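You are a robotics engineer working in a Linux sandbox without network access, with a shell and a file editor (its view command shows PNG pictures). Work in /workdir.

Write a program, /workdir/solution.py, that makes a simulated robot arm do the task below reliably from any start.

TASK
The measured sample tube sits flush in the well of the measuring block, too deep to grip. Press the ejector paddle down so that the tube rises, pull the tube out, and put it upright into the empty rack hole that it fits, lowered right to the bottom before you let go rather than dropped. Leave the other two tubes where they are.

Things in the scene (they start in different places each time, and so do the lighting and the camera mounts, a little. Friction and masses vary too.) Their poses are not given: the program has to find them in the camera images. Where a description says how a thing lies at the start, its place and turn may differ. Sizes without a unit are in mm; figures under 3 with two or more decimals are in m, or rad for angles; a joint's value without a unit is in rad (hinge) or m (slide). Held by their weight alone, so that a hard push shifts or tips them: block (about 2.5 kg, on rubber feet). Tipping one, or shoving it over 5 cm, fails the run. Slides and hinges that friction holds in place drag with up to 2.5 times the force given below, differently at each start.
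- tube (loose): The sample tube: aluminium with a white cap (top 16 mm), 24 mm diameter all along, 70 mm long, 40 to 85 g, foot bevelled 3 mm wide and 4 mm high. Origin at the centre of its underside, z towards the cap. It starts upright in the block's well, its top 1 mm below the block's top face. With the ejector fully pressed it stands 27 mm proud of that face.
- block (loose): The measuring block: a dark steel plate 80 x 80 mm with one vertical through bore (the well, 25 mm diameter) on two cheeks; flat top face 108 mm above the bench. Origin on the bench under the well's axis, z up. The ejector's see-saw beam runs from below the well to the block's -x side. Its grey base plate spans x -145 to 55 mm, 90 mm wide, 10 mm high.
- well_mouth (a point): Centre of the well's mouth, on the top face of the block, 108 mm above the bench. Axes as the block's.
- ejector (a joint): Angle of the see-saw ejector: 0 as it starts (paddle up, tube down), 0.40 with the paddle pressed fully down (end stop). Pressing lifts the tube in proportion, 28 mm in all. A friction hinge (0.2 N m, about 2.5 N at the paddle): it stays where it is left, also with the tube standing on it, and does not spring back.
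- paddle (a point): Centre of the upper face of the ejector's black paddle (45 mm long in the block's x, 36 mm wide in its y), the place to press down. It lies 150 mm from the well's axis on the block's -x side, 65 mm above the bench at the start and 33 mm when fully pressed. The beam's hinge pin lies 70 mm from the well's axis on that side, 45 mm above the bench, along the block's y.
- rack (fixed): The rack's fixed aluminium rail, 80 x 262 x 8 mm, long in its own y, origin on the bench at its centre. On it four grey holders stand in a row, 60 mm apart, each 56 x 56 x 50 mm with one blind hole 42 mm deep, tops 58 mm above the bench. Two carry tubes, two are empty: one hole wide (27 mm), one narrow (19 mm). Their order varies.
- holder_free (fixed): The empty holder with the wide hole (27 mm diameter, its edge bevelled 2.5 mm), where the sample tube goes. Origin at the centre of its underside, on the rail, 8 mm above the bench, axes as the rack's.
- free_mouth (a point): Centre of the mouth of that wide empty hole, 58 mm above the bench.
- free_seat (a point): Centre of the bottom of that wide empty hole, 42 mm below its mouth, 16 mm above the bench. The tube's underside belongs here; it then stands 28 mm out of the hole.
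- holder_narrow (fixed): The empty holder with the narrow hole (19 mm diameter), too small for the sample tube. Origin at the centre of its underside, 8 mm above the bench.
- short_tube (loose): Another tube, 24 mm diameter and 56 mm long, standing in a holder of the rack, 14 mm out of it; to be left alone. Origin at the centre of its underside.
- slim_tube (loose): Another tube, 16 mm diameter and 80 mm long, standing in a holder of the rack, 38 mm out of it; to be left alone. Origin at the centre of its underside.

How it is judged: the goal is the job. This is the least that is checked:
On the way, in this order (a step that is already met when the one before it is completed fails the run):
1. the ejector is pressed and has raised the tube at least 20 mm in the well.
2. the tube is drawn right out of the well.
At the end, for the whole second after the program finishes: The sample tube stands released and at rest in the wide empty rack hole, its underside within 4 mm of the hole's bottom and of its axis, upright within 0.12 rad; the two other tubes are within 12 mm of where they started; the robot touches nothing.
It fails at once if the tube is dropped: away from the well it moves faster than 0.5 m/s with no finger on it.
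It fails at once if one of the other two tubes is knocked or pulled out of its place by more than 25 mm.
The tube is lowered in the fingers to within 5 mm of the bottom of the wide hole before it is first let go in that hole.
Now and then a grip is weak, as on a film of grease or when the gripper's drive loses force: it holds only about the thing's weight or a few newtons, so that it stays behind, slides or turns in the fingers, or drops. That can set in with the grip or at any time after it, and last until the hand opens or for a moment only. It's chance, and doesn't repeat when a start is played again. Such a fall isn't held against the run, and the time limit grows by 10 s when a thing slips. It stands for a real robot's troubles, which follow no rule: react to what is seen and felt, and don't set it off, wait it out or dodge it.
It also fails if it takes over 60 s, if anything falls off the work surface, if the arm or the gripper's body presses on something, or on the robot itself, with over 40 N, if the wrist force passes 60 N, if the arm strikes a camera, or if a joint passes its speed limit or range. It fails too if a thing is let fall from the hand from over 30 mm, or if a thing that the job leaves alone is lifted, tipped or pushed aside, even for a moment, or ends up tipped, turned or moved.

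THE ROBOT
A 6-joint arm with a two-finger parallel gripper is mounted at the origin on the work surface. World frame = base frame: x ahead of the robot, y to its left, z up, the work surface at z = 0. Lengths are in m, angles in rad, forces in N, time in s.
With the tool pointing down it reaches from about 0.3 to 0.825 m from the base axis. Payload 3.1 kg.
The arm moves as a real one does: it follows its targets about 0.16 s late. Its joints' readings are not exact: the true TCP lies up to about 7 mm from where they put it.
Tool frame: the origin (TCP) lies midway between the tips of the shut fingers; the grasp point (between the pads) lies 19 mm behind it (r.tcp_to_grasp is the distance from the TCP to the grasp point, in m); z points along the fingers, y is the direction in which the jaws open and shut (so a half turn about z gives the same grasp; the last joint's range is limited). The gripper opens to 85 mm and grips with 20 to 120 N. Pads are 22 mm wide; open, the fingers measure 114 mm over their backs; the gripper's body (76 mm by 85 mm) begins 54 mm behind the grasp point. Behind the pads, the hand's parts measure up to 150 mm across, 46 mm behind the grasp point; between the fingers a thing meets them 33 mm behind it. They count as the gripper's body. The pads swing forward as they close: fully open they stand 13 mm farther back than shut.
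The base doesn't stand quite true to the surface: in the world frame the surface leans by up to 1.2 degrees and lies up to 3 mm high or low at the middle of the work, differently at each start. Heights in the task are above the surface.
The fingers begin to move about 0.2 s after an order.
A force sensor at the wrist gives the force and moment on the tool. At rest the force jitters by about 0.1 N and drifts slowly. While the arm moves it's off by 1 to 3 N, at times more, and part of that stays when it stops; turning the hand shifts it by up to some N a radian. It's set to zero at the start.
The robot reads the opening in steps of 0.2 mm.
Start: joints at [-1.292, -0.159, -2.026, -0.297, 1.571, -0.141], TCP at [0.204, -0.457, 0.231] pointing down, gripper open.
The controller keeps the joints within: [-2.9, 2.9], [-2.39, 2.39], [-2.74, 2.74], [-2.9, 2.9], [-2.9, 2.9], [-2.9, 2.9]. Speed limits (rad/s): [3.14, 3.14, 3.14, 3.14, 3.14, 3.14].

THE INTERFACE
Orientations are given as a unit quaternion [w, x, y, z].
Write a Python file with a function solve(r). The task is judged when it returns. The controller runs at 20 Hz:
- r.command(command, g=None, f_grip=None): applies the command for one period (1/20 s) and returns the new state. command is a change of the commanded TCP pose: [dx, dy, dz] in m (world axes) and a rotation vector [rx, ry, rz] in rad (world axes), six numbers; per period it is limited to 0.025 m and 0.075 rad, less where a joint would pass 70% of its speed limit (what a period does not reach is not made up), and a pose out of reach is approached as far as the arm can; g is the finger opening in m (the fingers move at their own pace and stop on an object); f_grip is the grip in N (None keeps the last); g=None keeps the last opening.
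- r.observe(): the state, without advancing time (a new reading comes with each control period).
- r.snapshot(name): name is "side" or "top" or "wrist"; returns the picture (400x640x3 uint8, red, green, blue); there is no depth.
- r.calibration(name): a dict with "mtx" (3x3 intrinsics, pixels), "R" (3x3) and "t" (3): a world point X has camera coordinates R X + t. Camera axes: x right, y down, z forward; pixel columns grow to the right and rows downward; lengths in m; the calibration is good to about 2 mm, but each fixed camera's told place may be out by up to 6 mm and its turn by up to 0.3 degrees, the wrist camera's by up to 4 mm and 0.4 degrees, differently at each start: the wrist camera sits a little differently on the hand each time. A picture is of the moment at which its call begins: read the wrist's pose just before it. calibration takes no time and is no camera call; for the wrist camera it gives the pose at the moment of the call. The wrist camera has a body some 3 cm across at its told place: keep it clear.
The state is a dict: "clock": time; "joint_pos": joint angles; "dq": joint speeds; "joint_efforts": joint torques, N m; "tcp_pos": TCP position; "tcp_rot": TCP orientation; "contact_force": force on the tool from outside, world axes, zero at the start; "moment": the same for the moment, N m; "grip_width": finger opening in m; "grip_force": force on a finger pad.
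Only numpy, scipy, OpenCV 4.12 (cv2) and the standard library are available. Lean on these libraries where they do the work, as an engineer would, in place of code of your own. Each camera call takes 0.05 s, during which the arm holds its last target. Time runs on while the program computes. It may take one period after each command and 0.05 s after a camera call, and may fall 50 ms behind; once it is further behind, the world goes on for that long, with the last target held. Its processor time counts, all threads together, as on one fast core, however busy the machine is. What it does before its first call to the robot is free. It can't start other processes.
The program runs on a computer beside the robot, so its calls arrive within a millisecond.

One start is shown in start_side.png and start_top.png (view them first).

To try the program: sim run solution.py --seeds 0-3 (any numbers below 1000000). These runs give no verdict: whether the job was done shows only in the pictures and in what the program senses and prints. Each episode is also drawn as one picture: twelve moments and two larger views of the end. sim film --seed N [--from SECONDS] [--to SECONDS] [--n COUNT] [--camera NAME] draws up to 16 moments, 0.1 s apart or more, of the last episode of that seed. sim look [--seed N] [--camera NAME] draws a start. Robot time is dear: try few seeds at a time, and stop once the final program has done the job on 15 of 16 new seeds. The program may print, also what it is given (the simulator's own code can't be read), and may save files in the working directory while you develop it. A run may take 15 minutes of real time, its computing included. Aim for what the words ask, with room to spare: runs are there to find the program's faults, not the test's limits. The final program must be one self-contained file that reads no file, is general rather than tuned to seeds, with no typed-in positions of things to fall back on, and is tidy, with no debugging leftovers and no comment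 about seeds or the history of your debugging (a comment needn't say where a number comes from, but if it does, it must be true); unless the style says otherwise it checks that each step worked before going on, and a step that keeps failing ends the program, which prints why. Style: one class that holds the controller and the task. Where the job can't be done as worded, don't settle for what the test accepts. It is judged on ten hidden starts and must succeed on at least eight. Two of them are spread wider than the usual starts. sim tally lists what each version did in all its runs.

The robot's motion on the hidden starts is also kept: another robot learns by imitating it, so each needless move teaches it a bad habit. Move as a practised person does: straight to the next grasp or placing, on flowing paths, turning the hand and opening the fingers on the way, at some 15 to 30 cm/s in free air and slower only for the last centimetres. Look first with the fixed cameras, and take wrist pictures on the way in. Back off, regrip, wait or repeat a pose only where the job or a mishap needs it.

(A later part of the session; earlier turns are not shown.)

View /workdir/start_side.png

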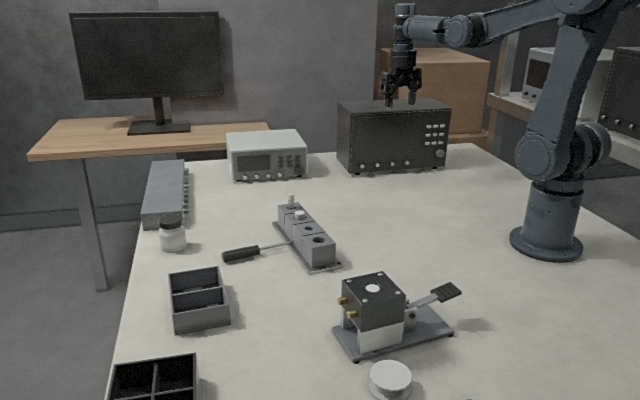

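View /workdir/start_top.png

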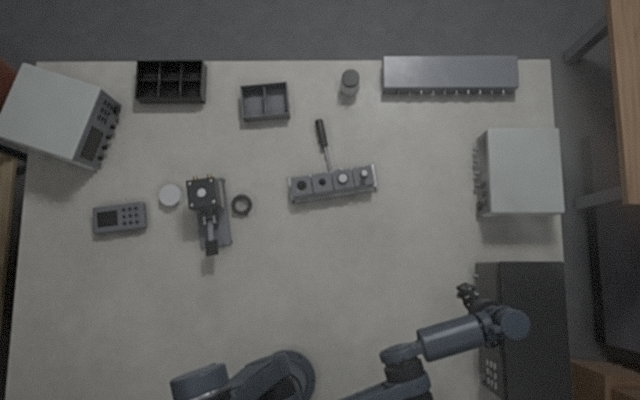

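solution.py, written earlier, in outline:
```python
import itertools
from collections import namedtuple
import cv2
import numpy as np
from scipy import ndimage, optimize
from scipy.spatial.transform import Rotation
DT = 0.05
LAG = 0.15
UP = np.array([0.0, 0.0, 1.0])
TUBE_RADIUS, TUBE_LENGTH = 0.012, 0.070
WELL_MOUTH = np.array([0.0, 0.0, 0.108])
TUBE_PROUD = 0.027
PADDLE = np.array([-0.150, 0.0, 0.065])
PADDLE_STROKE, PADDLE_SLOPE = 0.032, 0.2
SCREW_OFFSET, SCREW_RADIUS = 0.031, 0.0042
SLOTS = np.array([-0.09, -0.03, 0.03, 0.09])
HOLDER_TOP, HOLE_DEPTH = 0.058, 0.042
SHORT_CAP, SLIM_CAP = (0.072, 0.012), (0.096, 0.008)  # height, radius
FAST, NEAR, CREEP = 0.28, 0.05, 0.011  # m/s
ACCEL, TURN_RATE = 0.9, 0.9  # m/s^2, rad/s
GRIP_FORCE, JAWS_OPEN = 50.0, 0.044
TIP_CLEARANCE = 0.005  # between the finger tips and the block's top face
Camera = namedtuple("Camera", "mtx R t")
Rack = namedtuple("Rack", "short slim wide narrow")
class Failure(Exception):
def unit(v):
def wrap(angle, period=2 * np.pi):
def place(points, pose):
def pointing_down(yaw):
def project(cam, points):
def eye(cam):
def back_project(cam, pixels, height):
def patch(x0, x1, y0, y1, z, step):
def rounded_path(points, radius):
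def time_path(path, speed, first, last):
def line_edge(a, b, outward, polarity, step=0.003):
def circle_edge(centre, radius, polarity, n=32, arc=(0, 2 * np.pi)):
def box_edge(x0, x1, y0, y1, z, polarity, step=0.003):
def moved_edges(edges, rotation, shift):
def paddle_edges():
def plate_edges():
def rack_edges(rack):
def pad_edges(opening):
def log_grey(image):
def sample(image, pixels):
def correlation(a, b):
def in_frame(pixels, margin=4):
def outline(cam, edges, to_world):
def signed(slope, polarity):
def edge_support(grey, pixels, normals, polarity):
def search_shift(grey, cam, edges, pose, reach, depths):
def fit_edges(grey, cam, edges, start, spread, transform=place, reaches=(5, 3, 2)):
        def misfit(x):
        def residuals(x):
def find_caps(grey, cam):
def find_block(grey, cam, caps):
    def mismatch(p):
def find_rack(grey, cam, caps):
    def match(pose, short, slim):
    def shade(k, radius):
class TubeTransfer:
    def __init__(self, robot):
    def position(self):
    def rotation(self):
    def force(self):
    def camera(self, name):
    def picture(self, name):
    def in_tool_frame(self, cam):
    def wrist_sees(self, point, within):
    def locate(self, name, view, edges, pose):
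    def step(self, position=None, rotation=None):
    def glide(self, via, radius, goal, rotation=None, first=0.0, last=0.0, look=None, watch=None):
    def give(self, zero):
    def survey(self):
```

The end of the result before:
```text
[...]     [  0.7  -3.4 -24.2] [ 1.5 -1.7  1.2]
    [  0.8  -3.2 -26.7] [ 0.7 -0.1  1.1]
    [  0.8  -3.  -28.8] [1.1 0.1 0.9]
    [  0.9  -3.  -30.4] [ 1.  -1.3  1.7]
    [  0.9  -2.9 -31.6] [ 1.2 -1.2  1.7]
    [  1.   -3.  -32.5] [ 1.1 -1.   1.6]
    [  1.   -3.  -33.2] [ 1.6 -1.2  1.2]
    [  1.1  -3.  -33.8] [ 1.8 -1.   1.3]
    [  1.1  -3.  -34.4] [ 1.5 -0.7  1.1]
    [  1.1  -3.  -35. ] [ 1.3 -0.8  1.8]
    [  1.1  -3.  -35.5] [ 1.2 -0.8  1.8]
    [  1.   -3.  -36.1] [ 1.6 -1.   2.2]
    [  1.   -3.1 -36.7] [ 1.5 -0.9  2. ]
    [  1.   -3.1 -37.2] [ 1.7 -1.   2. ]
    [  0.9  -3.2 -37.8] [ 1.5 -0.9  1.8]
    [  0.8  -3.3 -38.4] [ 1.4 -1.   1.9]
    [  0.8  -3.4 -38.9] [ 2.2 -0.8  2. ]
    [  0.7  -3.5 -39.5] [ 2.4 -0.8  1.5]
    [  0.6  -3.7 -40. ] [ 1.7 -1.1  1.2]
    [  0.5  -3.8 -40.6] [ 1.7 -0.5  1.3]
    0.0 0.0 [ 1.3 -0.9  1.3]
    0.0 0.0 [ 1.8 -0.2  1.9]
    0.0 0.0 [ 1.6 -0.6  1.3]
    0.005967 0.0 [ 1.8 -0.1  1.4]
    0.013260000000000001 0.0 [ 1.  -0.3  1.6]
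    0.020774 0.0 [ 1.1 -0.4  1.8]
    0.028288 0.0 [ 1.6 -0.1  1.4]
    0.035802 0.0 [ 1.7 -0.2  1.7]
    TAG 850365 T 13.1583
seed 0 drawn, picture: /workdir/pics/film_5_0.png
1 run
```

```bash
cd /workdir; cat > v.py <<'E'
import pickle,cv2,numpy as np,sys
from scipy.spatial.transform import Rotation as Ro
np.set_printoptions(suppress=True,linewidth=200,precision=1)
d=pickle.load(open(f'data/r{sys.argv[1]}.pkl','rb'));t0,t1=map(float,sys.argv[2:4]);ev=int(sys.argv[4]) if len(sys.argv)>4 else 1
c=np.zeros(3)
for i,(s,cm,g) in enumerate(d['L']):
    c+=cm[:3]
    if t0<=s['clock']<=t1 and i%ev==0:print(round(s['clock'],2),s['tcp_pos']*1e3,cm[:3]*1e3,(s['tcp_pos']-c)*1e3,s['contact_force'],round(s['grip_width']*1e3,1),round(s['grip_force'],1))
I=[]
for n,s,k,im in d['S']:
    if t0<=s['clock']<=t1:
        o=im[...,::-1].copy();cv2.putText(o,f"{s['clock']:.2f} {s['tcp_pos']*1e3}",(5,20),0,.6,(0,0,255),2);I.append(o)
I=I[:15]
while len(I)%3:I.append(I[0]*0)
if I:cv2.imwrite('m.png',np.vstack([np.hstack(I[i:i+3]) for i in range(0,len(I),3)]))
E
python v.py 850365 0 1.2; python v.py 850365 2.5 10.5
```

View /workdir/m.png

View /workdir/pics/film_5_0.png

```text
0.05 [ 204.  -452.2  226.1] [0. 0. 0.] [ 204.  -452.2  226.1] [ 0.  -0.1  0.1] 85.3 0.0
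0.26 [ 204.  -452.2  226.1] [0. 0. 0.] [ 204.  -452.2  226.1] [-0.1  0.   0. ] 85.3 0.0
0.31 [ 204.  -452.2  226.1] [0. 0. 0.] [ 204.  -452.2  226.1] [-0.1 -0.2  0. ] 85.3 0.0
0.36 [ 204.  -452.2  226.1] [0. 0. 0.] [ 204.  -452.2  226.1] [-0.1 -0.3  0.1] 85.3 0.0
0.41 [ 204.  -452.2  226.1] [0. 0. 0.] [ 204.  -452.2  226.1] [-0.3 -0.2  0.1] 85.3 0.0
0.46 [ 204.  -452.2  226.1] [0. 0. 0.] [ 204.  -452.2  226.1] [-0.  -0.2  0.1] 85.3 0.0
0.51 [ 204.  -452.2  226.1] [0. 0. 0.] [ 204.  -452.2  226.1] [-0.1 -0.2 -0.1] 85.3 0.0
0.56 [ 204.  -452.2  226.1] [ 0.4  1.1 -0.1] [ 203.6 -453.3  226.2] [-0.2 -0.2  0. ] 85.3 0.0
0.61 [ 204.  -452.2  226.1] [ 1.   3.2 -0.3] [ 202.6 -456.5  226.5] [-0.1 -0.2 -0.1] 85.3 0.0
0.66 [ 203.9 -452.1  226.9] [ 1.7  5.3 -0.4] [ 200.8 -461.8  227.6] [-0.2  0.  -0.4] 85.3 0.0
0.71 [ 203.9 -451.6  228.6] [ 2.4  7.5 -0.6] [ 198.4 -468.7  229.9] [-1.  -0.9  0.7] 85.3 0.0
0.76 [ 203.4 -449.3  229.2] [ 3.1  9.6 -0.8] [ 194.8 -476.   231.3] [-1.5 -1.5  0.8] 79.8 0.0
0.81 [ 202.8 -445.   229. ] [ 3.8 11.7 -0.9] [ 190.4 -483.4  232. ] [-4.6 -2.2 -0.5] 73.2 0.0
0.86 [ 206.5 -437.4  228.8] [ 4.3 13.2 -1. ] [ 189.8 -489.1  232.9] [ 1.1 -2.3 -0.3] 66.3 0.0
0.91 [ 209.6 -428.7  228.9] [ 4.3 13.3 -1. ] [ 188.6 -493.7  234. ] [-0.9 -1.7 -1.5] 59.0 0.0
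0.96 [ 213.7 -418.2  228.8] [ 4.3 13.3 -1. ] [ 188.4 -496.5  235. ] [-1.4 -1.9 -0.3] 51.5 0.0
1.01 [ 217.8 -406.2  228.2] [ 4.3 13.3 -1. ] [ 188.3 -497.8  235.4] [ 0.5  0.3 -0.6] 44.0 0.0
1.06 [ 222.1 -393.5  227.3] [ 4.3 13.3 -1. ] [ 188.3 -498.4  235.5] [-0.5  1.2 -0.1] 36.2 0.0
1.11 [ 226.5 -380.6  226.4] [ 4.3 13.3 -1. ] [ 188.4 -498.7  235.7] [-0.1  0.7 -0.3] 28.3 0.0
1.16 [ 230.9 -367.5  225.5] [ 4.3 13.3 -1. ] [ 188.5 -498.9  235.8] [ 0.4  0.4 -0.1] 20.1 0.0
2.51 [346.   -9.3 193.2] [ 4.3 13.3 -1. ] [ 187.9 -499.4  231.7] [-3.2 -1.7 -2.2] 0.0 0.0
2.56 [349.9   4.  191.3] [ 4.3 13.3 -1. ] [ 187.4 -499.4  230.9] [-2.  -0.4  0.4] 0.0 0.0
2.61 [354.2  17.3 190.5] [ 4.3 13.3 -1. ] [ 187.5 -499.5  231.1] [-2.  -1.  -0.8] 0.0 0.0
2.66 [358.5  30.6 189.6] [ 4.3 13.3 -1. ] [ 187.5 -499.4  231.2] [-1.3 -0.4 -0.2] 0.0 0.0
2.71 [362.7  44.  188.6] [ 4.3 13.3 -1. ] [ 187.5 -499.3  231.3] [-1.9  0.9 -1.7] 0.0 0.0
2.76 [366.9  57.4 187.7] [ 6.4 19.9 -1.6] [ 185.2 -505.8  231.9] [ 0.1  1.8 -2. ] 0.0 0.0
2.86 [375.6  86.  185.7] [ 5.9 17.3  6.1] [ 188.  -494.5  223.8] [-0.7 -1.2  0.2] 0.0 0.0
2.91 [378.  100.4 185.1] [ 3.9 11.4  2.5] [ 186.5 -491.5  220.8] [-1.9  2.7 -1.8] 0.0 0.0
2.96 [382.2 110.2 186.9] [ 3.8 11.5 -1.1] [ 186.9 -493.2  223.6] [-2.4 -1.   0.2] 0.0 0.0
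3.01 [386.9 121.9 189.7] [ 4.9 14.8 -7.3] [ 186.7 -496.2  233.8] [-4.  -2.8  0.8] 0.0 0.0
3.11 [394.7 146.7 188.8] [  3.8  13.6 -13.6] [ 190.7 -485.   246.5] [ 0.2  1.9 -0.4] 0.0 0.0
3.16 [397.9 155.2 185.7] [  1.9   7.1 -11. ] [ 192.  -483.6  254.5] [-2.4 -1.3  0.4] 0.0 0.0
3.21 [401.3 164.5 179.7] [  1.4   5.2 -12.7] [ 194.  -479.5  261.1] [-1.9 -1.5  1.4] 0.0 0.0
3.26 [403.8 174.2 171.3] [  1.1   3.9 -20. ] [ 195.4 -473.8  272.7] [-1.2 -0.  -0.9] 0.0 0.0
3.36 [409.5 187.  150.3] [ -0.4   2.1 -18.4] [ 201.5 -463.   270.1] [-1.4 -1.6 -2.5] 0.0 0.0
3.41 [410.1 190.6 139.4] [-0.4  1.  -9.4] [ 202.5 -460.4  268.5] [-3.1 -0.4  1.1] 0.0 0.0
3.46 [411.1 193.3 128.4] [-0.7  1.8 -8.7] [ 204.3 -459.5  266.3] [-0.8  0.1  0.9] 0.0 0.0
3.51 [410.4 195.2 116.4] [ 0.   0.  -2.5] [ 203.6 -457.7  256.8] [-0.5  0.4 -2.1] 0.0 0.0
3.56 [409.6 196.6 106.5] [ 0.   0.  -2.5] [ 202.7 -456.3  249.5] [-0.8 -2.1 -2.2] 0.0 0.0
3.61 [409.1 197.5  99.7] [ 0.   0.  -2.5] [ 202.3 -455.3  245.2] [-1.9  0.3 -2.9] 0.0 0.0
3.66 [409.2 198.1  95.3] [ 0.   0.  -2.5] [ 202.3 -454.7  243.2] [-2.3 -0.6 -1.1] 0.0 0.0
3.71 [409.3 198.4  91.8] [ 0.   0.  -2.5] [ 202.5 -454.4  242.2] [-1.8 -0.9 -0.2] 0.0 0.0
3.76 [409.7 198.3  88.8] [ 0.   0.  -2.5] [ 202.8 -454.5  241.7] [-1.2 -0.4  0.4] 0.0 0.0
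3.81 [409.9 198.3  85.9] [ 0.   0.  -2.5] [ 203.1 -454.6  241.3] [-1.2 -0.6 -0.4] 0.0 0.0
3.86 [410.  198.2  82.9] [ 0.   0.  -2.5] [ 203.2 -454.7  240.9] [-1.4 -0.4 -0.1] 0.0 0.0
3.91 [410.  198.1  80. ] [ 0.   0.  -2.5] [ 203.2 -454.8  240.4] [-1.  -0.1 -0.5] 0.0 0.0
3.96 [410.1 198.1  77.3] [ 0.   0.  -2.5] [ 203.3 -454.7  240.2] [-5.7 -0.   6. ] 0.0 2.9
4.01 [410.4 198.4  75. ] [ 0.   0.  -2.5] [ 203.5 -454.5  240.4] [-6.9  0.2  7.1] -0.0 2.9
4.06 [410.1 198.5  72.2] [ 0.   0.  -2.5] [ 203.3 -454.4  240.1] [-6.9  0.7  7.1] -0.0 2.9
4.11 [410.1 198.5  69.6] [ 0.   0.  -2.5] [ 203.3 -454.4  240. ] [-6.5  0.7  7. ] -0.0 2.9
4.16 [410.  198.5  67. ] [ 0.   0.  -2.5] [ 203.2 -454.3  239.9] [-7.6  0.5  6.2] -0.0 3.0
4.21 [410.  198.6  64.4] [ 0.   0.  -2.2] [ 203.1 -454.3  239.6] [-7.1  2.   6.7] -0.0 3.0
4.26 [409.9 198.6  61.9] [ 0.   0.  -1.6] [ 203.1 -454.3  238.6] [-6.5  1.   6.8] -0.0 3.0
4.31 [409.8 198.6  59.5] [ 0.   0.  -1.1] [ 202.9 -454.2  237.3] [-7.8  2.9  5.5] 0.0 3.2
4.36 [409.7 198.7  57.5] [ 0.   0.  -0.8] [ 202.9 -454.2  236.1] [-8.6  2.8  5.8] 0.0 3.5
4.41 [409.8 198.6  56. ] [ 0.   0.  -0.6] [ 202.9 -454.2  235.1] [-8.7  3.6  6.4] 0.0 3.5
4.46 [409.8 198.7  54.8] [ 0.   0.  -0.6] [ 203.  -454.2  234.5] [-7.6  3.3  6. ] 0.0 3.5
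4.51 [409.8 198.7  53.9] [ 0.   0.  -0.6] [ 203.  -454.2  234.1] [-7.7  2.9  6.2] 0.0 3.5
4.56 [409.8 198.7  53.2] [ 0.   0.  -0.6] [ 203.  -454.2  234. ] [-7.6  3.4  6.2] 0.0 3.5
4.61 [409.9 198.7  52.5] [ 0.   0.  -0.6] [ 203.  -454.2  233.9] [-7.8  3.   6.5] -0.0 3.5
4.66 [409.9 198.7  51.9] [ 0.   0.  -0.6] [ 203.1 -454.2  233.8] [-7.7  2.6  6.3] -0.0 3.5
4.71 [409.9 198.7  51.4] [ 0.   0.  -0.6] [ 203.1 -454.2  233.8] [-7.8  2.6  6.6] -0.0 3.5
4.76 [409.9 198.7  50.8] [ 0.   0.  -0.6] [ 203.1 -454.2  233.9] [-7.6  2.5  6.2] -0.0 3.5
4.81 [410.  198.7  50.3] [ 0.   0.  -0.6] [ 203.2 -454.2  233.9] [-7.5  2.4  6.1] -0.0 3.5
4.86 [410.  198.6  49.8] [ 0.   0.  -0.6] [ 203.2 -454.2  233.9] [-7.1  2.4  6. ] -0.0 3.5
4.91 [410.1 198.6  49.3] [ 0.   0.  -0.6] [ 203.2 -454.2  233.9] [-6.7  2.5  6.1] -0.0 3.5
4.96 [410.1 198.6  48.7] [ 0.   0.  -0.6] [ 203.3 -454.2  234. ] [-6.9  2.7  6.1] -0.0 3.5
5.01 [410.1 198.6  48.2] [ 0.   0.  -0.6] [ 203.3 -454.2  234. ] [-6.5  2.3  5.9] -0.0 3.5
5.06 [410.2 198.6  47.7] [ 0.   0.  -0.6] [ 203.4 -454.2  234. ] [-6.5  2.1  5.8] -0.0 3.5
5.11 [410.2 198.6  47.2] [ 0.   0.  -0.6] [ 203.4 -454.2  234.1] [-6.8  2.2  5.9] -0.0 3.4
5.16 [410.3 198.6  46.7] [ 0.   0.  -0.6] [ 203.5 -454.2  234.1] [-6.8  1.8  5.5] -0.0 3.4
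5.21 [410.3 198.6  46.2] [ 0.   0.  -0.6] [ 203.5 -454.2  234.1] [-6.   1.6  6. ] -0.0 3.4
5.26 [410.4 198.6  45.7] [ 0.   0.  -0.6] [ 203.6 -454.2  234.2] [-5.7  1.6  6.4] -0.0 3.4
5.31 [410.5 198.6  45.2] [ 0.   0.  -0.6] [ 203.6 -454.2  234.2] [-5.3  1.5  5.7] -0.0 3.4
5.36 [410.5 198.6  44.7] [ 0.   0.  -0.6] [ 203.7 -454.2  234.3] [-5.9  1.8  7.5] -0.0 4.2
5.41 [410.7 198.7  44.5] [ 0.   0.  -0.6] [ 203.9 -454.1  234.6] [-10.4   0.9  12.4] -0.0 7.1
5.46 [410.8 198.8  44.2] [ 0.   0.  10.5] [ 204.  -454.1  223.9] [-14.4  -0.8  18.4] 0.0 10.1
5.51 [410.7 198.7  44.4] [0.  0.  3.6] [ 203.8 -454.2  220.4] [-9.   0.7 12. ] -0.0 6.9
5.56 [409.6 197.5  45.6] [0.  0.  5.9] [ 202.7 -455.3  215.7] [-1.4 -0.3  0.8] 0.0 0.0
5.61 [408.  196.7  47.7] [0.  0.  8.1] [ 201.2 -456.2  209.7] [-1.5  0.1 -0.5] 0.0 0.0
5.66 [406.5 196.3  51.4] [ 0.2 -0.1 10.4] [ 199.5 -456.5  203. ] [-1.6  0.1 -0.6] 0.0 0.0
5.71 [405.8 196.   57. ] [ 1.3 -0.4 12.5] [ 197.5 -456.4  196.1] [-1.1 -2.1 -0.3] 0.0 0.0
5.76 [406.1 196.2  65.1] [ 3.  -0.8 13.6] [ 194.7 -455.4  190.6] [-1.7 -1.6 -0.6] 0.0 0.0
5.81 [407.1 196.4  75.2] [ 4.8 -1.3 13.1] [ 191.  -453.9  187.6] [-1.1 -1.  -0.1] 0.0 0.0
5.86 [409.2 196.7  86.9] [ 6.6 -1.8 12.2] [ 186.5 -451.8  187.1] [-2.4 -0.8 -0.6] 0.0 0.0
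5.91 [413.1 195.9  99.2] [ 8.2 -2.3 11.1] [ 182.2 -450.2  188.3] [-1.1 -1.7  0.4] 6.0 0.0
5.96 [418.4 194.9 111.5] [ 9.6 -2.7  9.8] [ 177.8 -448.5  190.9] [-0.8  0.3  1. ] 13.3 0.0
6.01 [425.1 193.3 123.2] [10.6 -3.   8.6] [ 173.9 -447.2  194. ] [-1.7  1.   1.5] 20.8 0.0
6.06 [433.2 191.3 134. ] [11.4 -3.2  7.5] [ 170.6 -446.1  197.3] [-1.2  0.2  0.2] 28.3 0.0
6.11 [442.3 188.7 144.2] [12.1 -3.4  6.1] [ 167.5 -445.3  201.5] [-2.2 -0.2 -0.3] 35.8 0.0
6.16 [453.1 186.3 154.7] [12.8 -3.6  4.4] [ 165.6 -444.2  207.5] [-3.3  0.1  1.7] 42.9 0.0
6.21 [464.5 183.2 162.9] [13.2 -3.7  2.6] [ 163.7 -443.5  213. ] [-3.4 -1.2  1.5] 44.0 0.0
6.26 [476.3 180.  169. ] [18.9 -5.3  0.7] [ 156.6 -441.5  218.4] [-4.3 -1.7  1.2] 44.0 0.0
6.36 [502.5 172.1 176.3] [14.1 -4.8 -1.7] [ 168.7 -444.6  227.4] [-0.7 -0.6  0.5] 44.0 0.0
6.41 [513.3 167.4 177.5] [ 6.7 -2.4 -3.2] [ 172.8 -446.9  231.8] [-2.2 -0.7  0.2] 44.0 0.0
6.46 [523.7 163.3 177.3] [ 5.1 -1.8 -5. ] [ 178.1 -449.2  236.6] [-1.3 -0.7 -0.3] 44.0 0.0
6.51 [532.  159.4 175.2] [  4.7  -1.5 -11.3] [ 181.7 -451.5  245.8] [-3.6 -1.1  0.4] 44.0 0.0
6.61 [544.1 152.7 164.6] [  1.   -0.7 -14.7] [ 192.8 -457.6  249.9] [-1.5 -1.2 -0.8] 44.0 0.0
6.66 [547.7 151.2 159. ] [-0.  -0.3 -7.5] [ 196.4 -458.8  251.7] [ 0.2 -0.7  0.3] 44.0 0.0
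6.71 [551.5 150.5 153.1] [-0.  -0.2 -5.2] [ 200.2 -459.2  251. ] [ 0.4 -0.3  0.8] 44.0 0.0
6.76 [554.1 150.1 147.2] [-0.1 -0.3 -2.9] [ 202.9 -459.4  248. ] [-1.4 -0.9  0.9] 44.0 0.0
6.81 [554.7 149.7 140.7] [ 0.   0.  -0.9] [ 203.5 -459.8  242.3] [-1.1 -1.3 -0.8] 44.0 0.0
6.86 [554.7 149.3 135.3] [0. 0. 0.] [ 203.5 -460.1  237. ] [-1.  -0.8 -0.1] 44.0 0.0
6.91 [554.9 149.4 132.5] [0. 0. 0.] [ 203.7 -460.1  234.1] [-2.3  0.2  0.1] 44.0 0.0
6.96 [555.3 149.7 131.2] [0. 0. 0.] [ 204.1 -459.8  232.9] [-2.  -0.4  0.1] 44.0 0.0
7.01 [555.6 150.  130.7] [0. 0. 0.] [ 204.3 -459.5  232.4] [-1.8 -0.5  0. ] 44.0 0.0
7.06 [555.7 150.2 130.5] [0. 0. 0.] [ 204.5 -459.3  232.1] [-1.8 -0.4 -0.1] 38.0 0.0
7.11 [555.7 151.1 130.4] [0. 0. 0.] [ 204.5 -458.4  232. ] [-1.2 -0.8  1.5] 30.7 0.9
7.16 [555.8 154.  131.1] [0. 0. 0.] [ 204.6 -455.5  232.8] [1.9 7.  2.9] 23.2 4.2
7.21 [555.3 155.4 131.2] [0.2 0.3 0. ] [ 203.9 -454.4  232.9] [ 2.4 -3.1  3. ] 21.2 48.6
7.26 [555.4 155.  131.2] [ 0.1 -0.1  0. ] [ 203.8 -454.7  232.9] [1.  0.1 2.6] 21.2 49.0
7.31 [555.6 154.7 131.1] [0.1 0.  0. ] [ 204.  -455.   232.8] [0.  0.8 4.1] 21.2 49.0
7.36 [555.7 154.7 131. ] [0. 0. 0.] [ 204.1 -455.   232.7] [0.2 2.5 4.4] 21.2 49.0
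7.41 [555.2 155.8 130.7] [0.1 0.1 0. ] [ 203.6 -453.9  232.4] [-0.2  0.1  4.8] 21.2 49.5
7.51 [554.5 156.9 129.5] [0.  0.  2.6] [ 202.8 -452.9  228.6] [-1.5  0.9  1.3] 22.5 13.4
7.61 [554.4 156.5 129.5] [0.  0.  7.6] [ 202.8 -453.2  221. ] [-1.2  0.8  1.8] 22.8 12.7
7.66 [553.6 156.1 129.1] [0.  0.  7.9] [ 202.  -453.7  212.7] [0.8 1.7 4.6] 22.8 13.6
7.71 [551.8 156.  130. ] [ 0.   0.  10.1] [ 200.2 -453.7  203.5] [-0.   4.9 -1.2] 22.8 11.4
7.76 [550.7 155.6 133.8] [ 0.   0.  16.8] [ 199.1 -454.1  190.5] [-0.9  4.4 -1.4] 22.8 10.2
7.86 [552.  154.6 152.5] [-0.1 -0.9 17. ] [ 200.5 -454.2  192.2] [-0.2 -0.2  2.7] 17.9 0.0
7.96 [552.5 153.4 170.6] [-0.5 -4.6 13.8] [ 201.5 -450.7  196.5] [-1.9  0.2  0.1] 1.8 0.0
8.01 [552.5 152.9 178.7] [-0.6 -5.   6.6] [ 202.  -446.4  198. ] [-2.1 -0.8 -0.9] 0.0 0.0
8.06 [552.  150.5 186.9] [-0.7 -6.5  4.9] [ 202.3 -442.2  201.2] [-1.7  0.7 -1.4] 0.0 0.0
8.11 [552.  147.  195.5] [ -1.5 -13.3   4.3] [ 203.8 -432.4  205.5] [-1.9  0.2  1.5] 0.0 0.0
8.21 [551.3 133.9 208.2] [ -2.1 -18.5   0.2] [ 205.1 -426.9  218.1] [-3.7  0.7  1.3] 0.0 0.0
8.26 [550.8 126.8 212.2] [ -1.6 -13.9  -0.9] [ 206.3 -420.1  223. ] [-1.1 -0.4 -1.2] 0.0 0.0
8.31 [551.7 117.  217.2] [ -1.6 -13.9  -0.9] [ 208.7 -416.1  228.9] [-1.6  0.4  0.5] 0.0 0.0
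8.36 [551.8 104.2 220.2] [ -2.3 -20.8  -1.4] [ 211.1 -408.1  233.2] [-1.8 -3.   1.8] 0.0 0.0
8.46 [548.2  75.  218.5] [ -2.3 -20.8  -1.4] [ 209.8 -416.5  232.9] [-3.3 -0.7  0.5] 0.0 0.0
8.51 [546.6  60.2 217.5] [ -1.6 -13.9  -0.9] [ 209.8 -417.3  232.8] [-2.1  2.2  0. ] 0.0 0.0
8.56 [544.5  46.1 216.1] [ -1.6 -13.9  -0.9] [ 209.3 -417.6  232.4] [-2.  -1.9 -0.7] 0.0 0.0
8.61 [542.7  32.3 215.1] [ -2.3 -20.8  -1.4] [ 209.8 -410.5  232.7] [-1.7 -2.1 -2.4] 0.0 0.0
8.71 [539.3   4.7 213.4] [ -2.3 -20.8  -1.4] [ 208.7 -417.3  232.4] [-1.8 -2.4  1.7] 0.0 0.0
8.76 [537.8  -8.5 212.6] [ -1.6 -13.9  -0.9] [ 208.8 -416.6  232.5] [1.2 0.5 0.1] 0.0 0.0
8.81 [536.2 -21.4 211.7] [ -1.6 -13.9  -0.9] [ 208.8 -415.7  232.6] [-0.9  0.2 -1.4] 0.0 0.0
8.86 [534.6 -34.3 210.8] [ -2.3 -20.8  -1.4] [ 209.5 -407.8  233. ] [-3.1 -0.7 -2.4] 0.0 0.0
8.96 [531.2 -63.8 209. ] [ -2.3 -20.8  -1.4] [ 208.4 -416.5  232.6] [-2.5 -2.7 -0.7] 0.0 0.0
9.01 [529.2 -79.7 208.9] [ -1.6 -13.9  -0.9] [ 208.  -418.4  233.3] [-1.1 -0.7  1.4] 0.0 0.0
9.06 [527.1 -95.1 209.4] [ -1.6 -13.9  -0.9] [ 207.5 -420.   234.8] [-3.8 -2.   0.7] 0.0 0.0
9.11 [ 525.6 -108.2  209.3] [ -2.3 -20.8  -1.4] [ 208.3 -412.2  236.1] [-2.8 -0.8  1. ] 0.0 0.0
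9.21 [ 520.5 -133.7  204.3] [ -2.3 -20.8  -1.4] [ 205.6 -416.9  232.4] [-3.2 -2.5 -2.3] 0.0 0.0
9.26 [ 518.1 -145.9  202.3] [ -1.6 -13.9  -0.9] [ 204.7 -415.2  231.3] [-1.4 -0.2 -0.2] 0.0 0.0
9.31 [ 516.9 -158.3  201.4] [ -1.6 -13.9  -0.9] [ 205.  -413.8  231.3] [-2.1 -1.4 -1.1] 0.0 0.0
9.36 [ 516.1 -170.5  200.6] [ -2.3 -20.8  -1.4] [ 206.6 -405.1  231.9] [-1.4  1.2  0.3] 0.0 0.0
9.46 [ 512.5 -200.7  198.6] [ -2.  -21.3   0.9] [ 205. -414.  229.] [-1.6 -1.9  1. ] 0.0 0.0
9.51 [ 509.9 -215.5  197.9] [ -1.3 -14.2   0.6] [ 203.7 -414.6  227.7] [-3.5 -0.2 -0.6] 0.0 0.0
9.56 [ 508.4 -229.7  198. ] [ -1.4 -14.1   0.1] [ 203.6 -414.8  227.7] [-0.9 -0.8 -0.9] 0.0 0.0
9.61 [ 507.5 -243.9  198.7] [ -2.2 -21.   -0.7] [ 205.  -408.   229.2] [ 1.1 -1.1  2.8] 0.0 0.0
9.71 [ 505.9 -272.1  199.5] [ -2.7 -18.1  -2.6] [ 206.1 -418.2  232.6] [-2.  -1.  -0.9] 0.0 0.0
9.76 [ 503.9 -285.1  199.2] [-1.5 -9.  -3.8] [ 205.6 -422.1  236. ] [-0.8 -0.5  0.6] 0.0 0.0
9.81 [ 502.  -297.1  197.7] [-1.1 -7.1 -5.4] [ 204.7 -427.1  239.9] [-1.8 -1.   0.4] 0.0 0.0
9.86 [ 499.8 -308.2  194.7] [ -1.   -7.5 -11.3] [ 203.6 -430.7  248.1] [-2.6 -1.2  0.2] 0.0 0.0
9.96 [ 495.  -328.1  184.4] [ -0.7  -4.1 -15.4] [ 199.5 -446.5  253.2] [-3.4 -1.  -2.1] 0.0 0.0
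10.01 [ 495.2 -333.3  179.1] [ -0.2  -0.5 -10.3] [ 199.9 -451.1  258.2] [-3.1  0.8 -2.1] 0.0 0.0
10.06 [ 497.2 -338.1  174.5] [-0.1 -0.1 -8.2] [ 202.1 -455.9  261.7] [-0.6  0.8  1.9] 0.0 0.0
10.11 [ 497.1 -341.2  166.1] [-0.2 -0.2 -7.9] [ 202.2 -458.8  261.3] [-0.6 -1.7  0.1] 0.0 0.0
10.21 [ 495.3 -343.3  147.6] [-0.4 -0.3 -2.1] [ 200.8 -460.5  244.9] [-3.2  0.4 -1.7] 0.0 0.0
10.26 [ 495.2 -343.4  142.4] [ 0.   0.  -2.5] [ 200.8 -460.6  242.2] [-2.9  0.1 -1.8] 0.0 0.0
10.31 [ 495.8 -343.6  139.5] [ 0.   0.  -2.5] [ 201.4 -460.8  241.8] [-1.7 -1.2  0.1] 0.0 0.0
10.36 [ 496.3 -343.3  136.7] [ 0.  -0.  -2.5] [ 201.9 -460.5  241.4] [-1.6 -1.2 -0. ] 0.0 0.0
10.41 [ 496.5 -342.9  133.6] [ 0.  -0.  -2.5] [ 202.  -460.1  240.9] [-2.5  0.2  0.3] 0.0 0.0
10.46 [ 496.6 -342.6  130.7] [ 0.   0.  -2.5] [ 202.2 -459.8  240.4] [-1.4  0.  -0.8] 0.0 0.0
```

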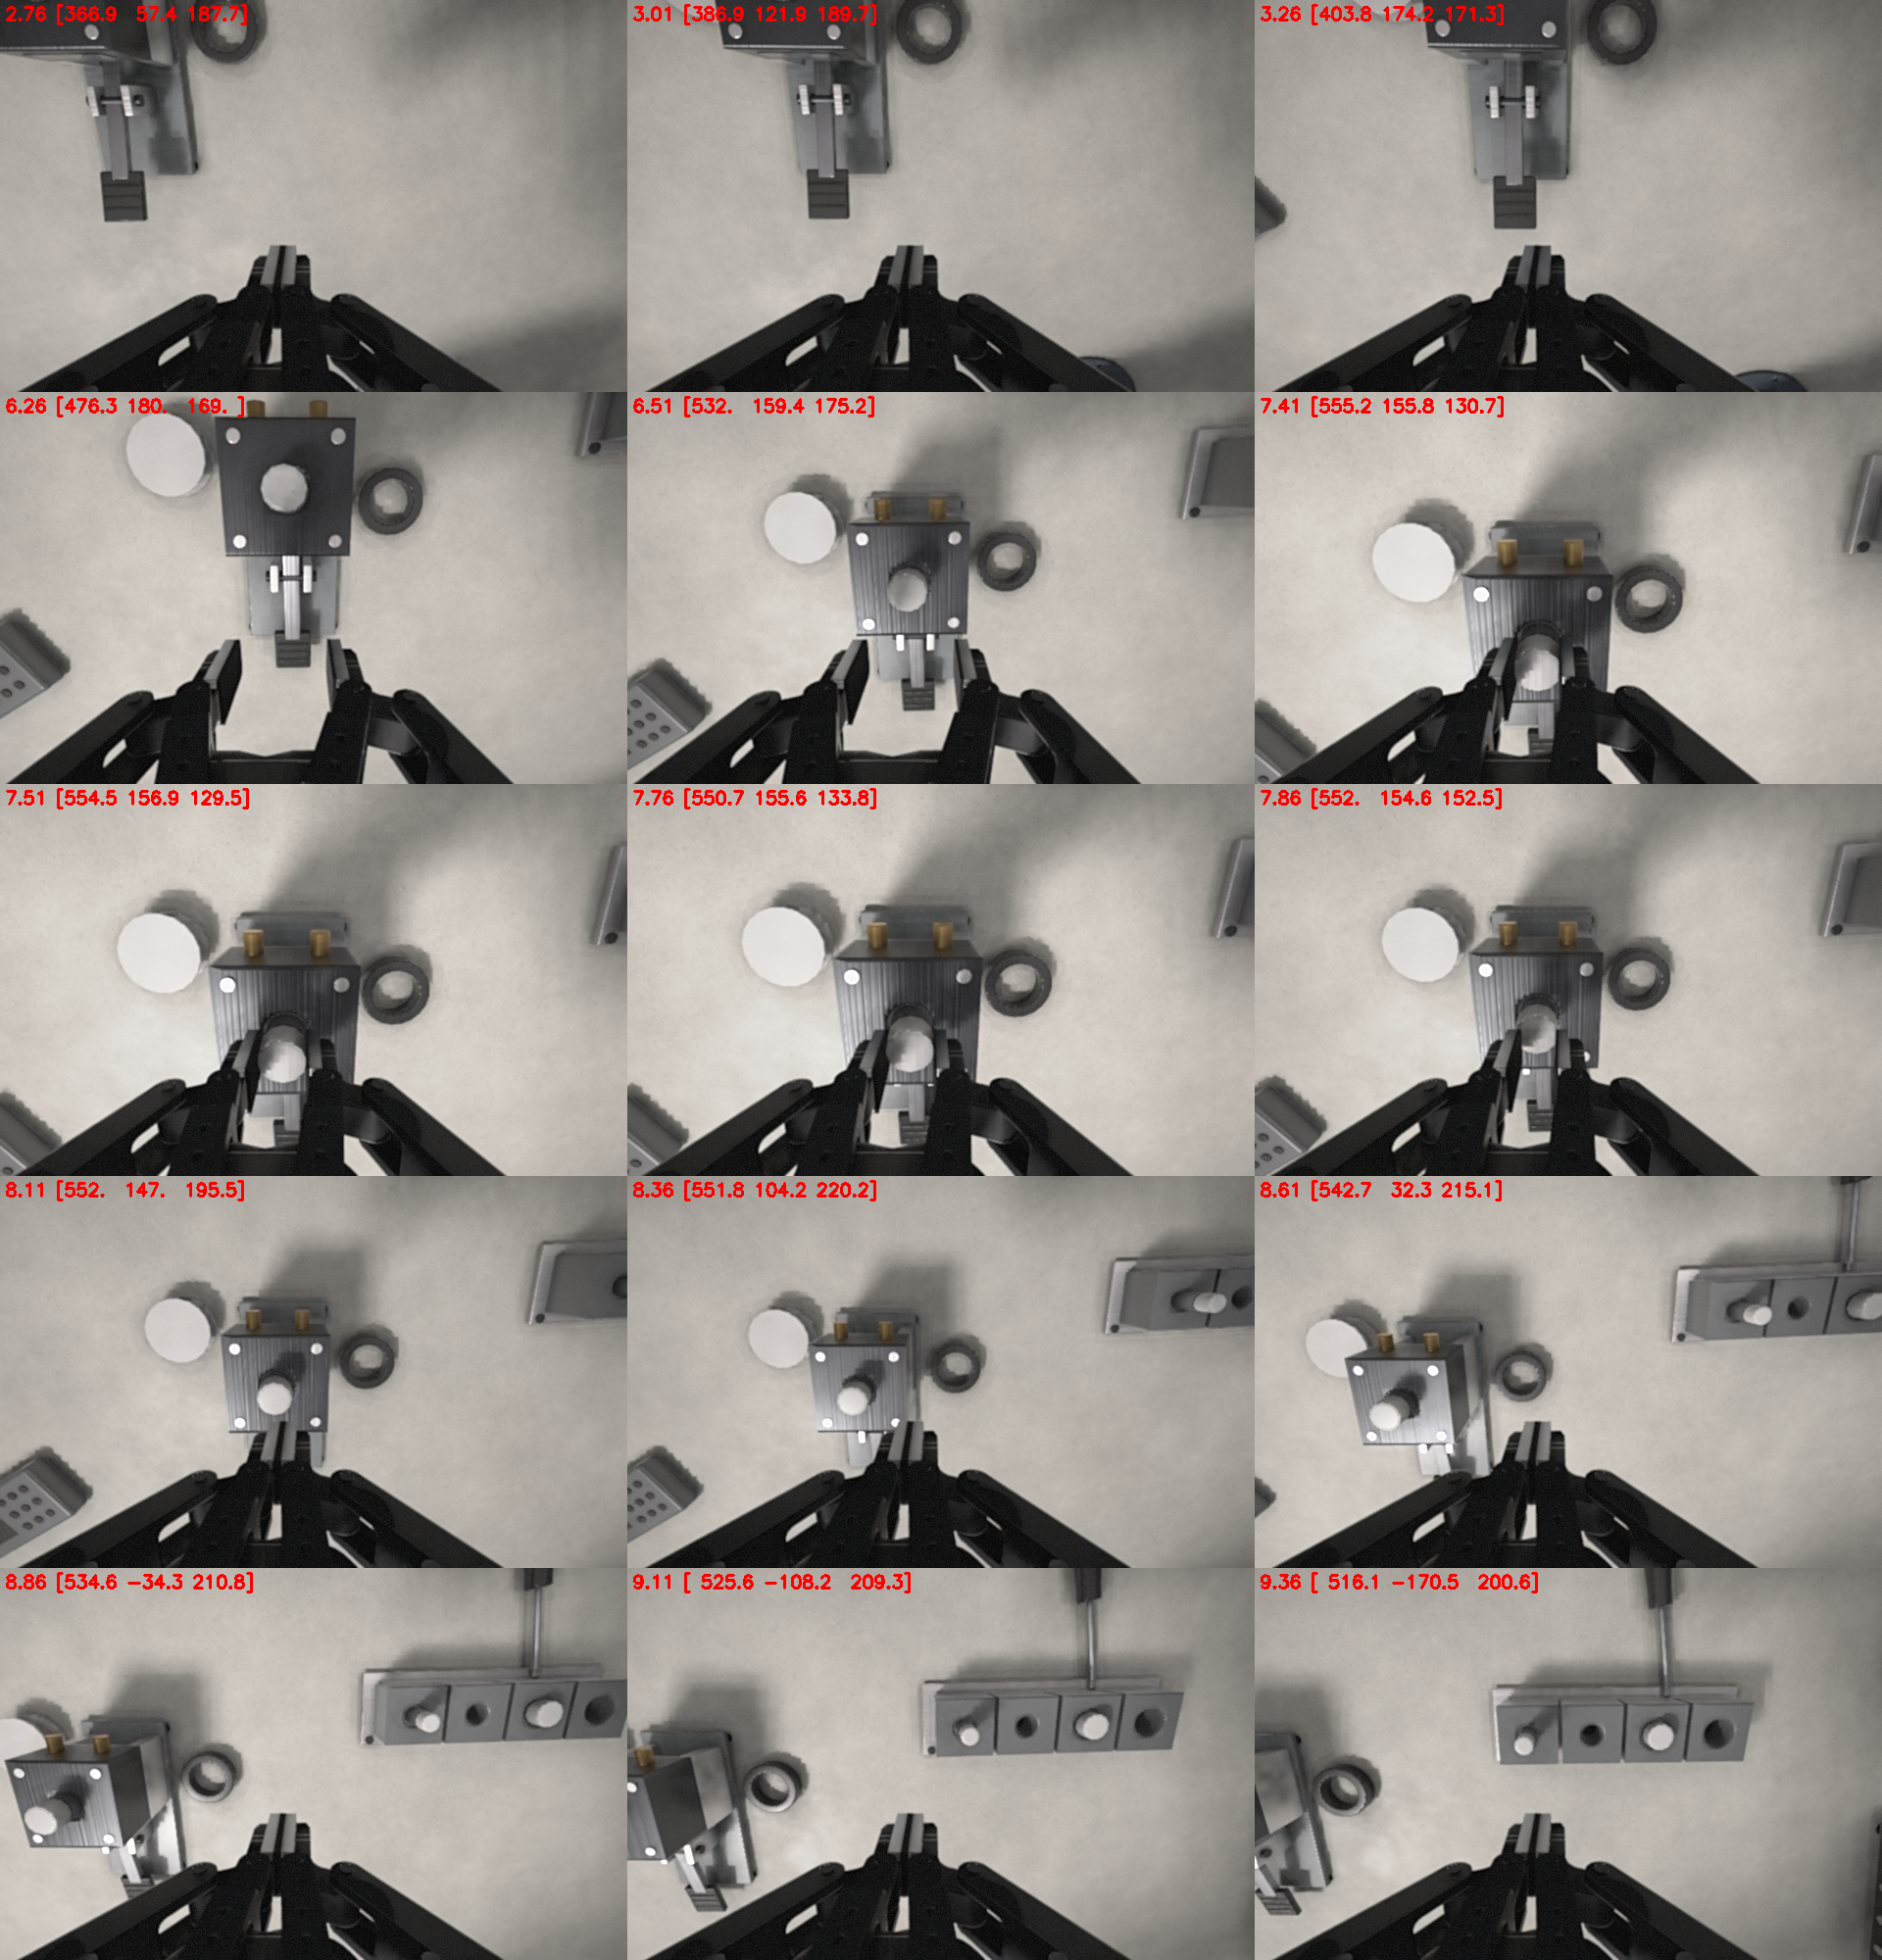

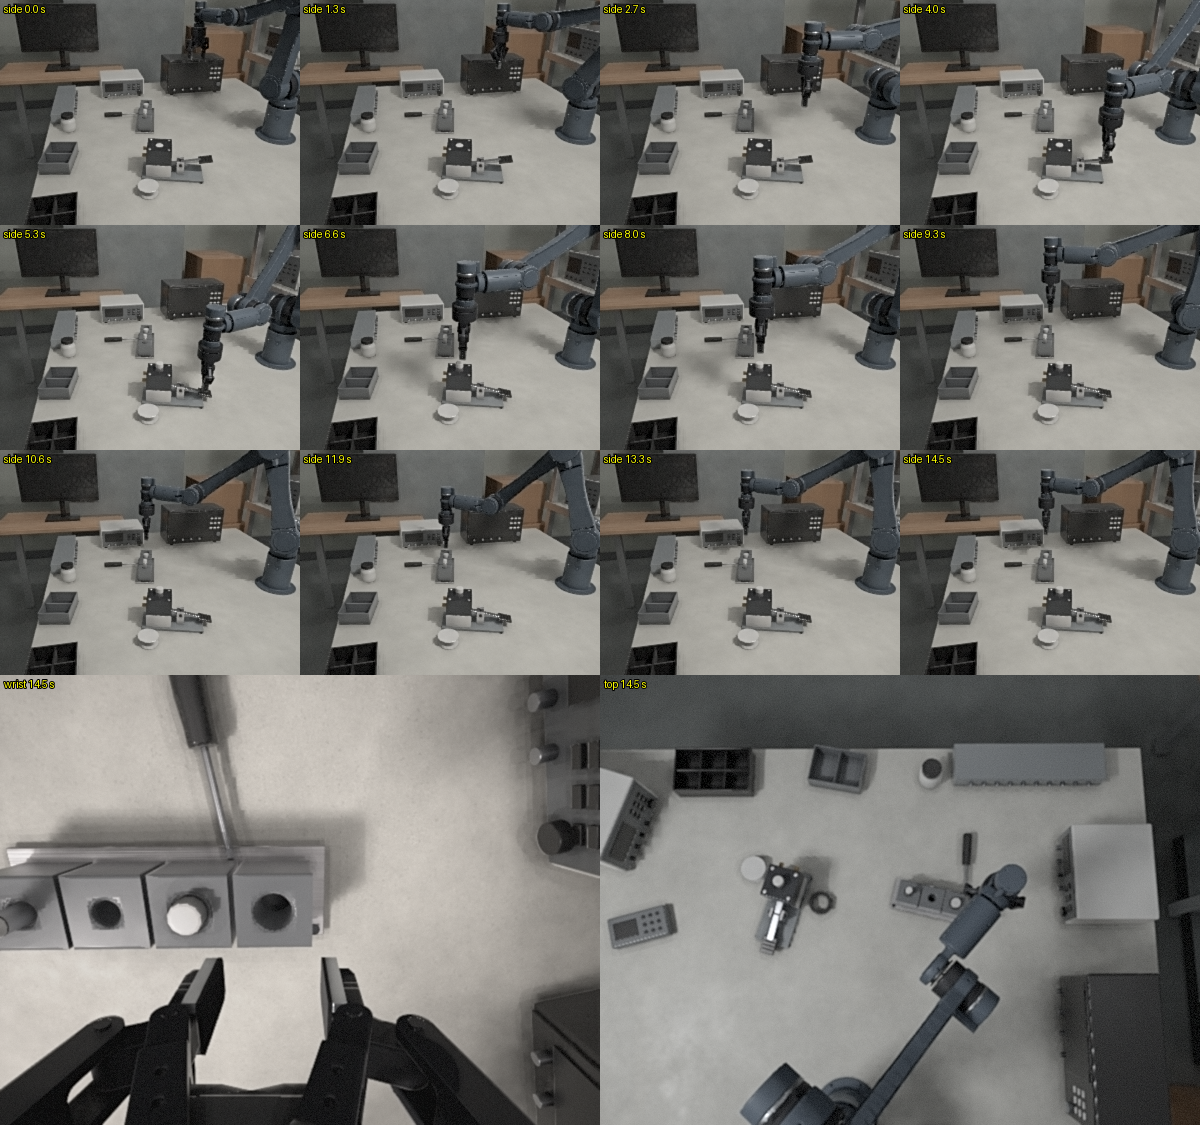

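```bash
cd /workdir; cat > u.py <<'E'
import pickle,time,glob
from solution import *
np.set_printoptions(suppress=True,linewidth=200,precision=1)
def load(t):return pickle.load(open(f'data/{t}.pkl','rb'))
def rot(s):return Rotation.from_quat(s['tcp_rot'],scalar_first=True)
def mk(s,k,me=np.zeros(3)):return Camera(k['mtx'],k['R'],k['t']+k['R']@rot(s).apply(me))
def show(im,u,box=(200,140),f=3,c=None):
    c=u.mean(0).round().astype(int) if c is None else np.array(c)
    w,h=box;c=np.clip(c,0,(639,399))
    o=cv2.getRectSubPix(im[...,::-1].copy(),(w+1,h+1),(float(c[0]),float(c[1])));o=cv2.resize(o,None,fx=f,fy=f,interpolation=cv2.INTER_CUBIC)
    for p in ((u-c+[w/2,h/2]+.5)*f-.5).round().astype(int):cv2.circle(o,tuple(p),1,(0,0,255),-1)
    return o
def sheet(O,n=3,name='m.png'):
    O=list(O)
    while len(O)%n:O.append(O[0]*0)
    cv2.imwrite(name,np.vstack([np.hstack(O[i:i+n]) for i in range(0,len(O),n)]))
E
cat > t6.py <<'E'
from u import *
d=load('r850365');O=[];b=np.array([.558,.1578,0,-.273]);E=paddle_edges()
for n,s,k,im in d['S'][2:5]:
    cam=mk(s,k,np.array([-4,.8,-1.2])/1e3);g=log_grey(im)
    p=search_shift(g,cam,E,b,.022,(-.012,-.004,.004,.012));q,sh=fit_edges(g,cam,E,p,(.01,.01,.005,.03));print(p*1e3,q*1e3,sh)
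    O.append(show(im,project(cam,place(E[:,:3],q))))
sheet(O,name='m2.png')
from scipy.signal import lfilter
def series(d,ex):
    T=np.array([l[0]['clock'] for l in d['L']]);P=np.array([l[0]['tcp_pos'] for l in d['L']])
    C=np.array([l[1] for l in d['L']]) if ex else np.cumsum([l[1][:3] for l in d['L']],0)+P[0]
    return T,P,C
img=np.full((900,1800,3),255,'u1')
for j,(t,ex) in enumerate((('r850365',0),('e0',1),('e1',1))):
    T,P,C=series(load(t),ex);tt=np.arange(0,T[-1],.005);Ch=C[np.clip(np.searchsorted(T-.05,tt,side='right')-1,0,None)]
    def res(x):
        a=np.exp(-.005/x[1]);y=lfilter([1-a],[1,-a],Ch-Ch[0],axis=0)+Ch[0]
        e=P-np.column_stack([np.interp(T-x[0],tt,c) for c in y.T]);return e-np.median(e,0)
    o=optimize.least_squares(lambda x:res(x).ravel()*1e3,[.07,.05],diff_step=.05);print(o.x*1e3,o.fun.std())
    e=res(o.x);v=np.gradient(P,T,axis=0)
    for k,c in enumerate([(0,0,255),(0,160,0),(255,0,0)]):
        cv2.polylines(img,[np.c_[T*120,150+300*j-e[:,k]*2e4].astype('i4')],False,c,2)
        cv2.polylines(img,[np.c_[T*120,150+300*j-v[:,k]*400].astype('i4')],False,c,1)
    cv2.line(img,(0,150+300*j),(1800,150+300*j),(0,0,0))
cv2.imwrite('m.png',img)
E
python t6.py
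```

View /workdir/m.png

View /workdir/m2.png

```text
[ 554.8  156.    11.8 -273. ] [ 555.5  145.9   22.7 -303.7] 0.6290322580645161
[ 554.9  157.1   12.8 -273. ] [ 556.1  161.8   11.8 -255. ] 0.6935483870967742
[ 555.9  158.4   13.1 -273. ] [ 554.9  155.9   10.9 -299.1] 0.6612903225806451
[127.7  61.1] 2.1573071981921648
[101.9  80.2] 2.05028098472016
[131.8  55.4] 2.022734275661843
```

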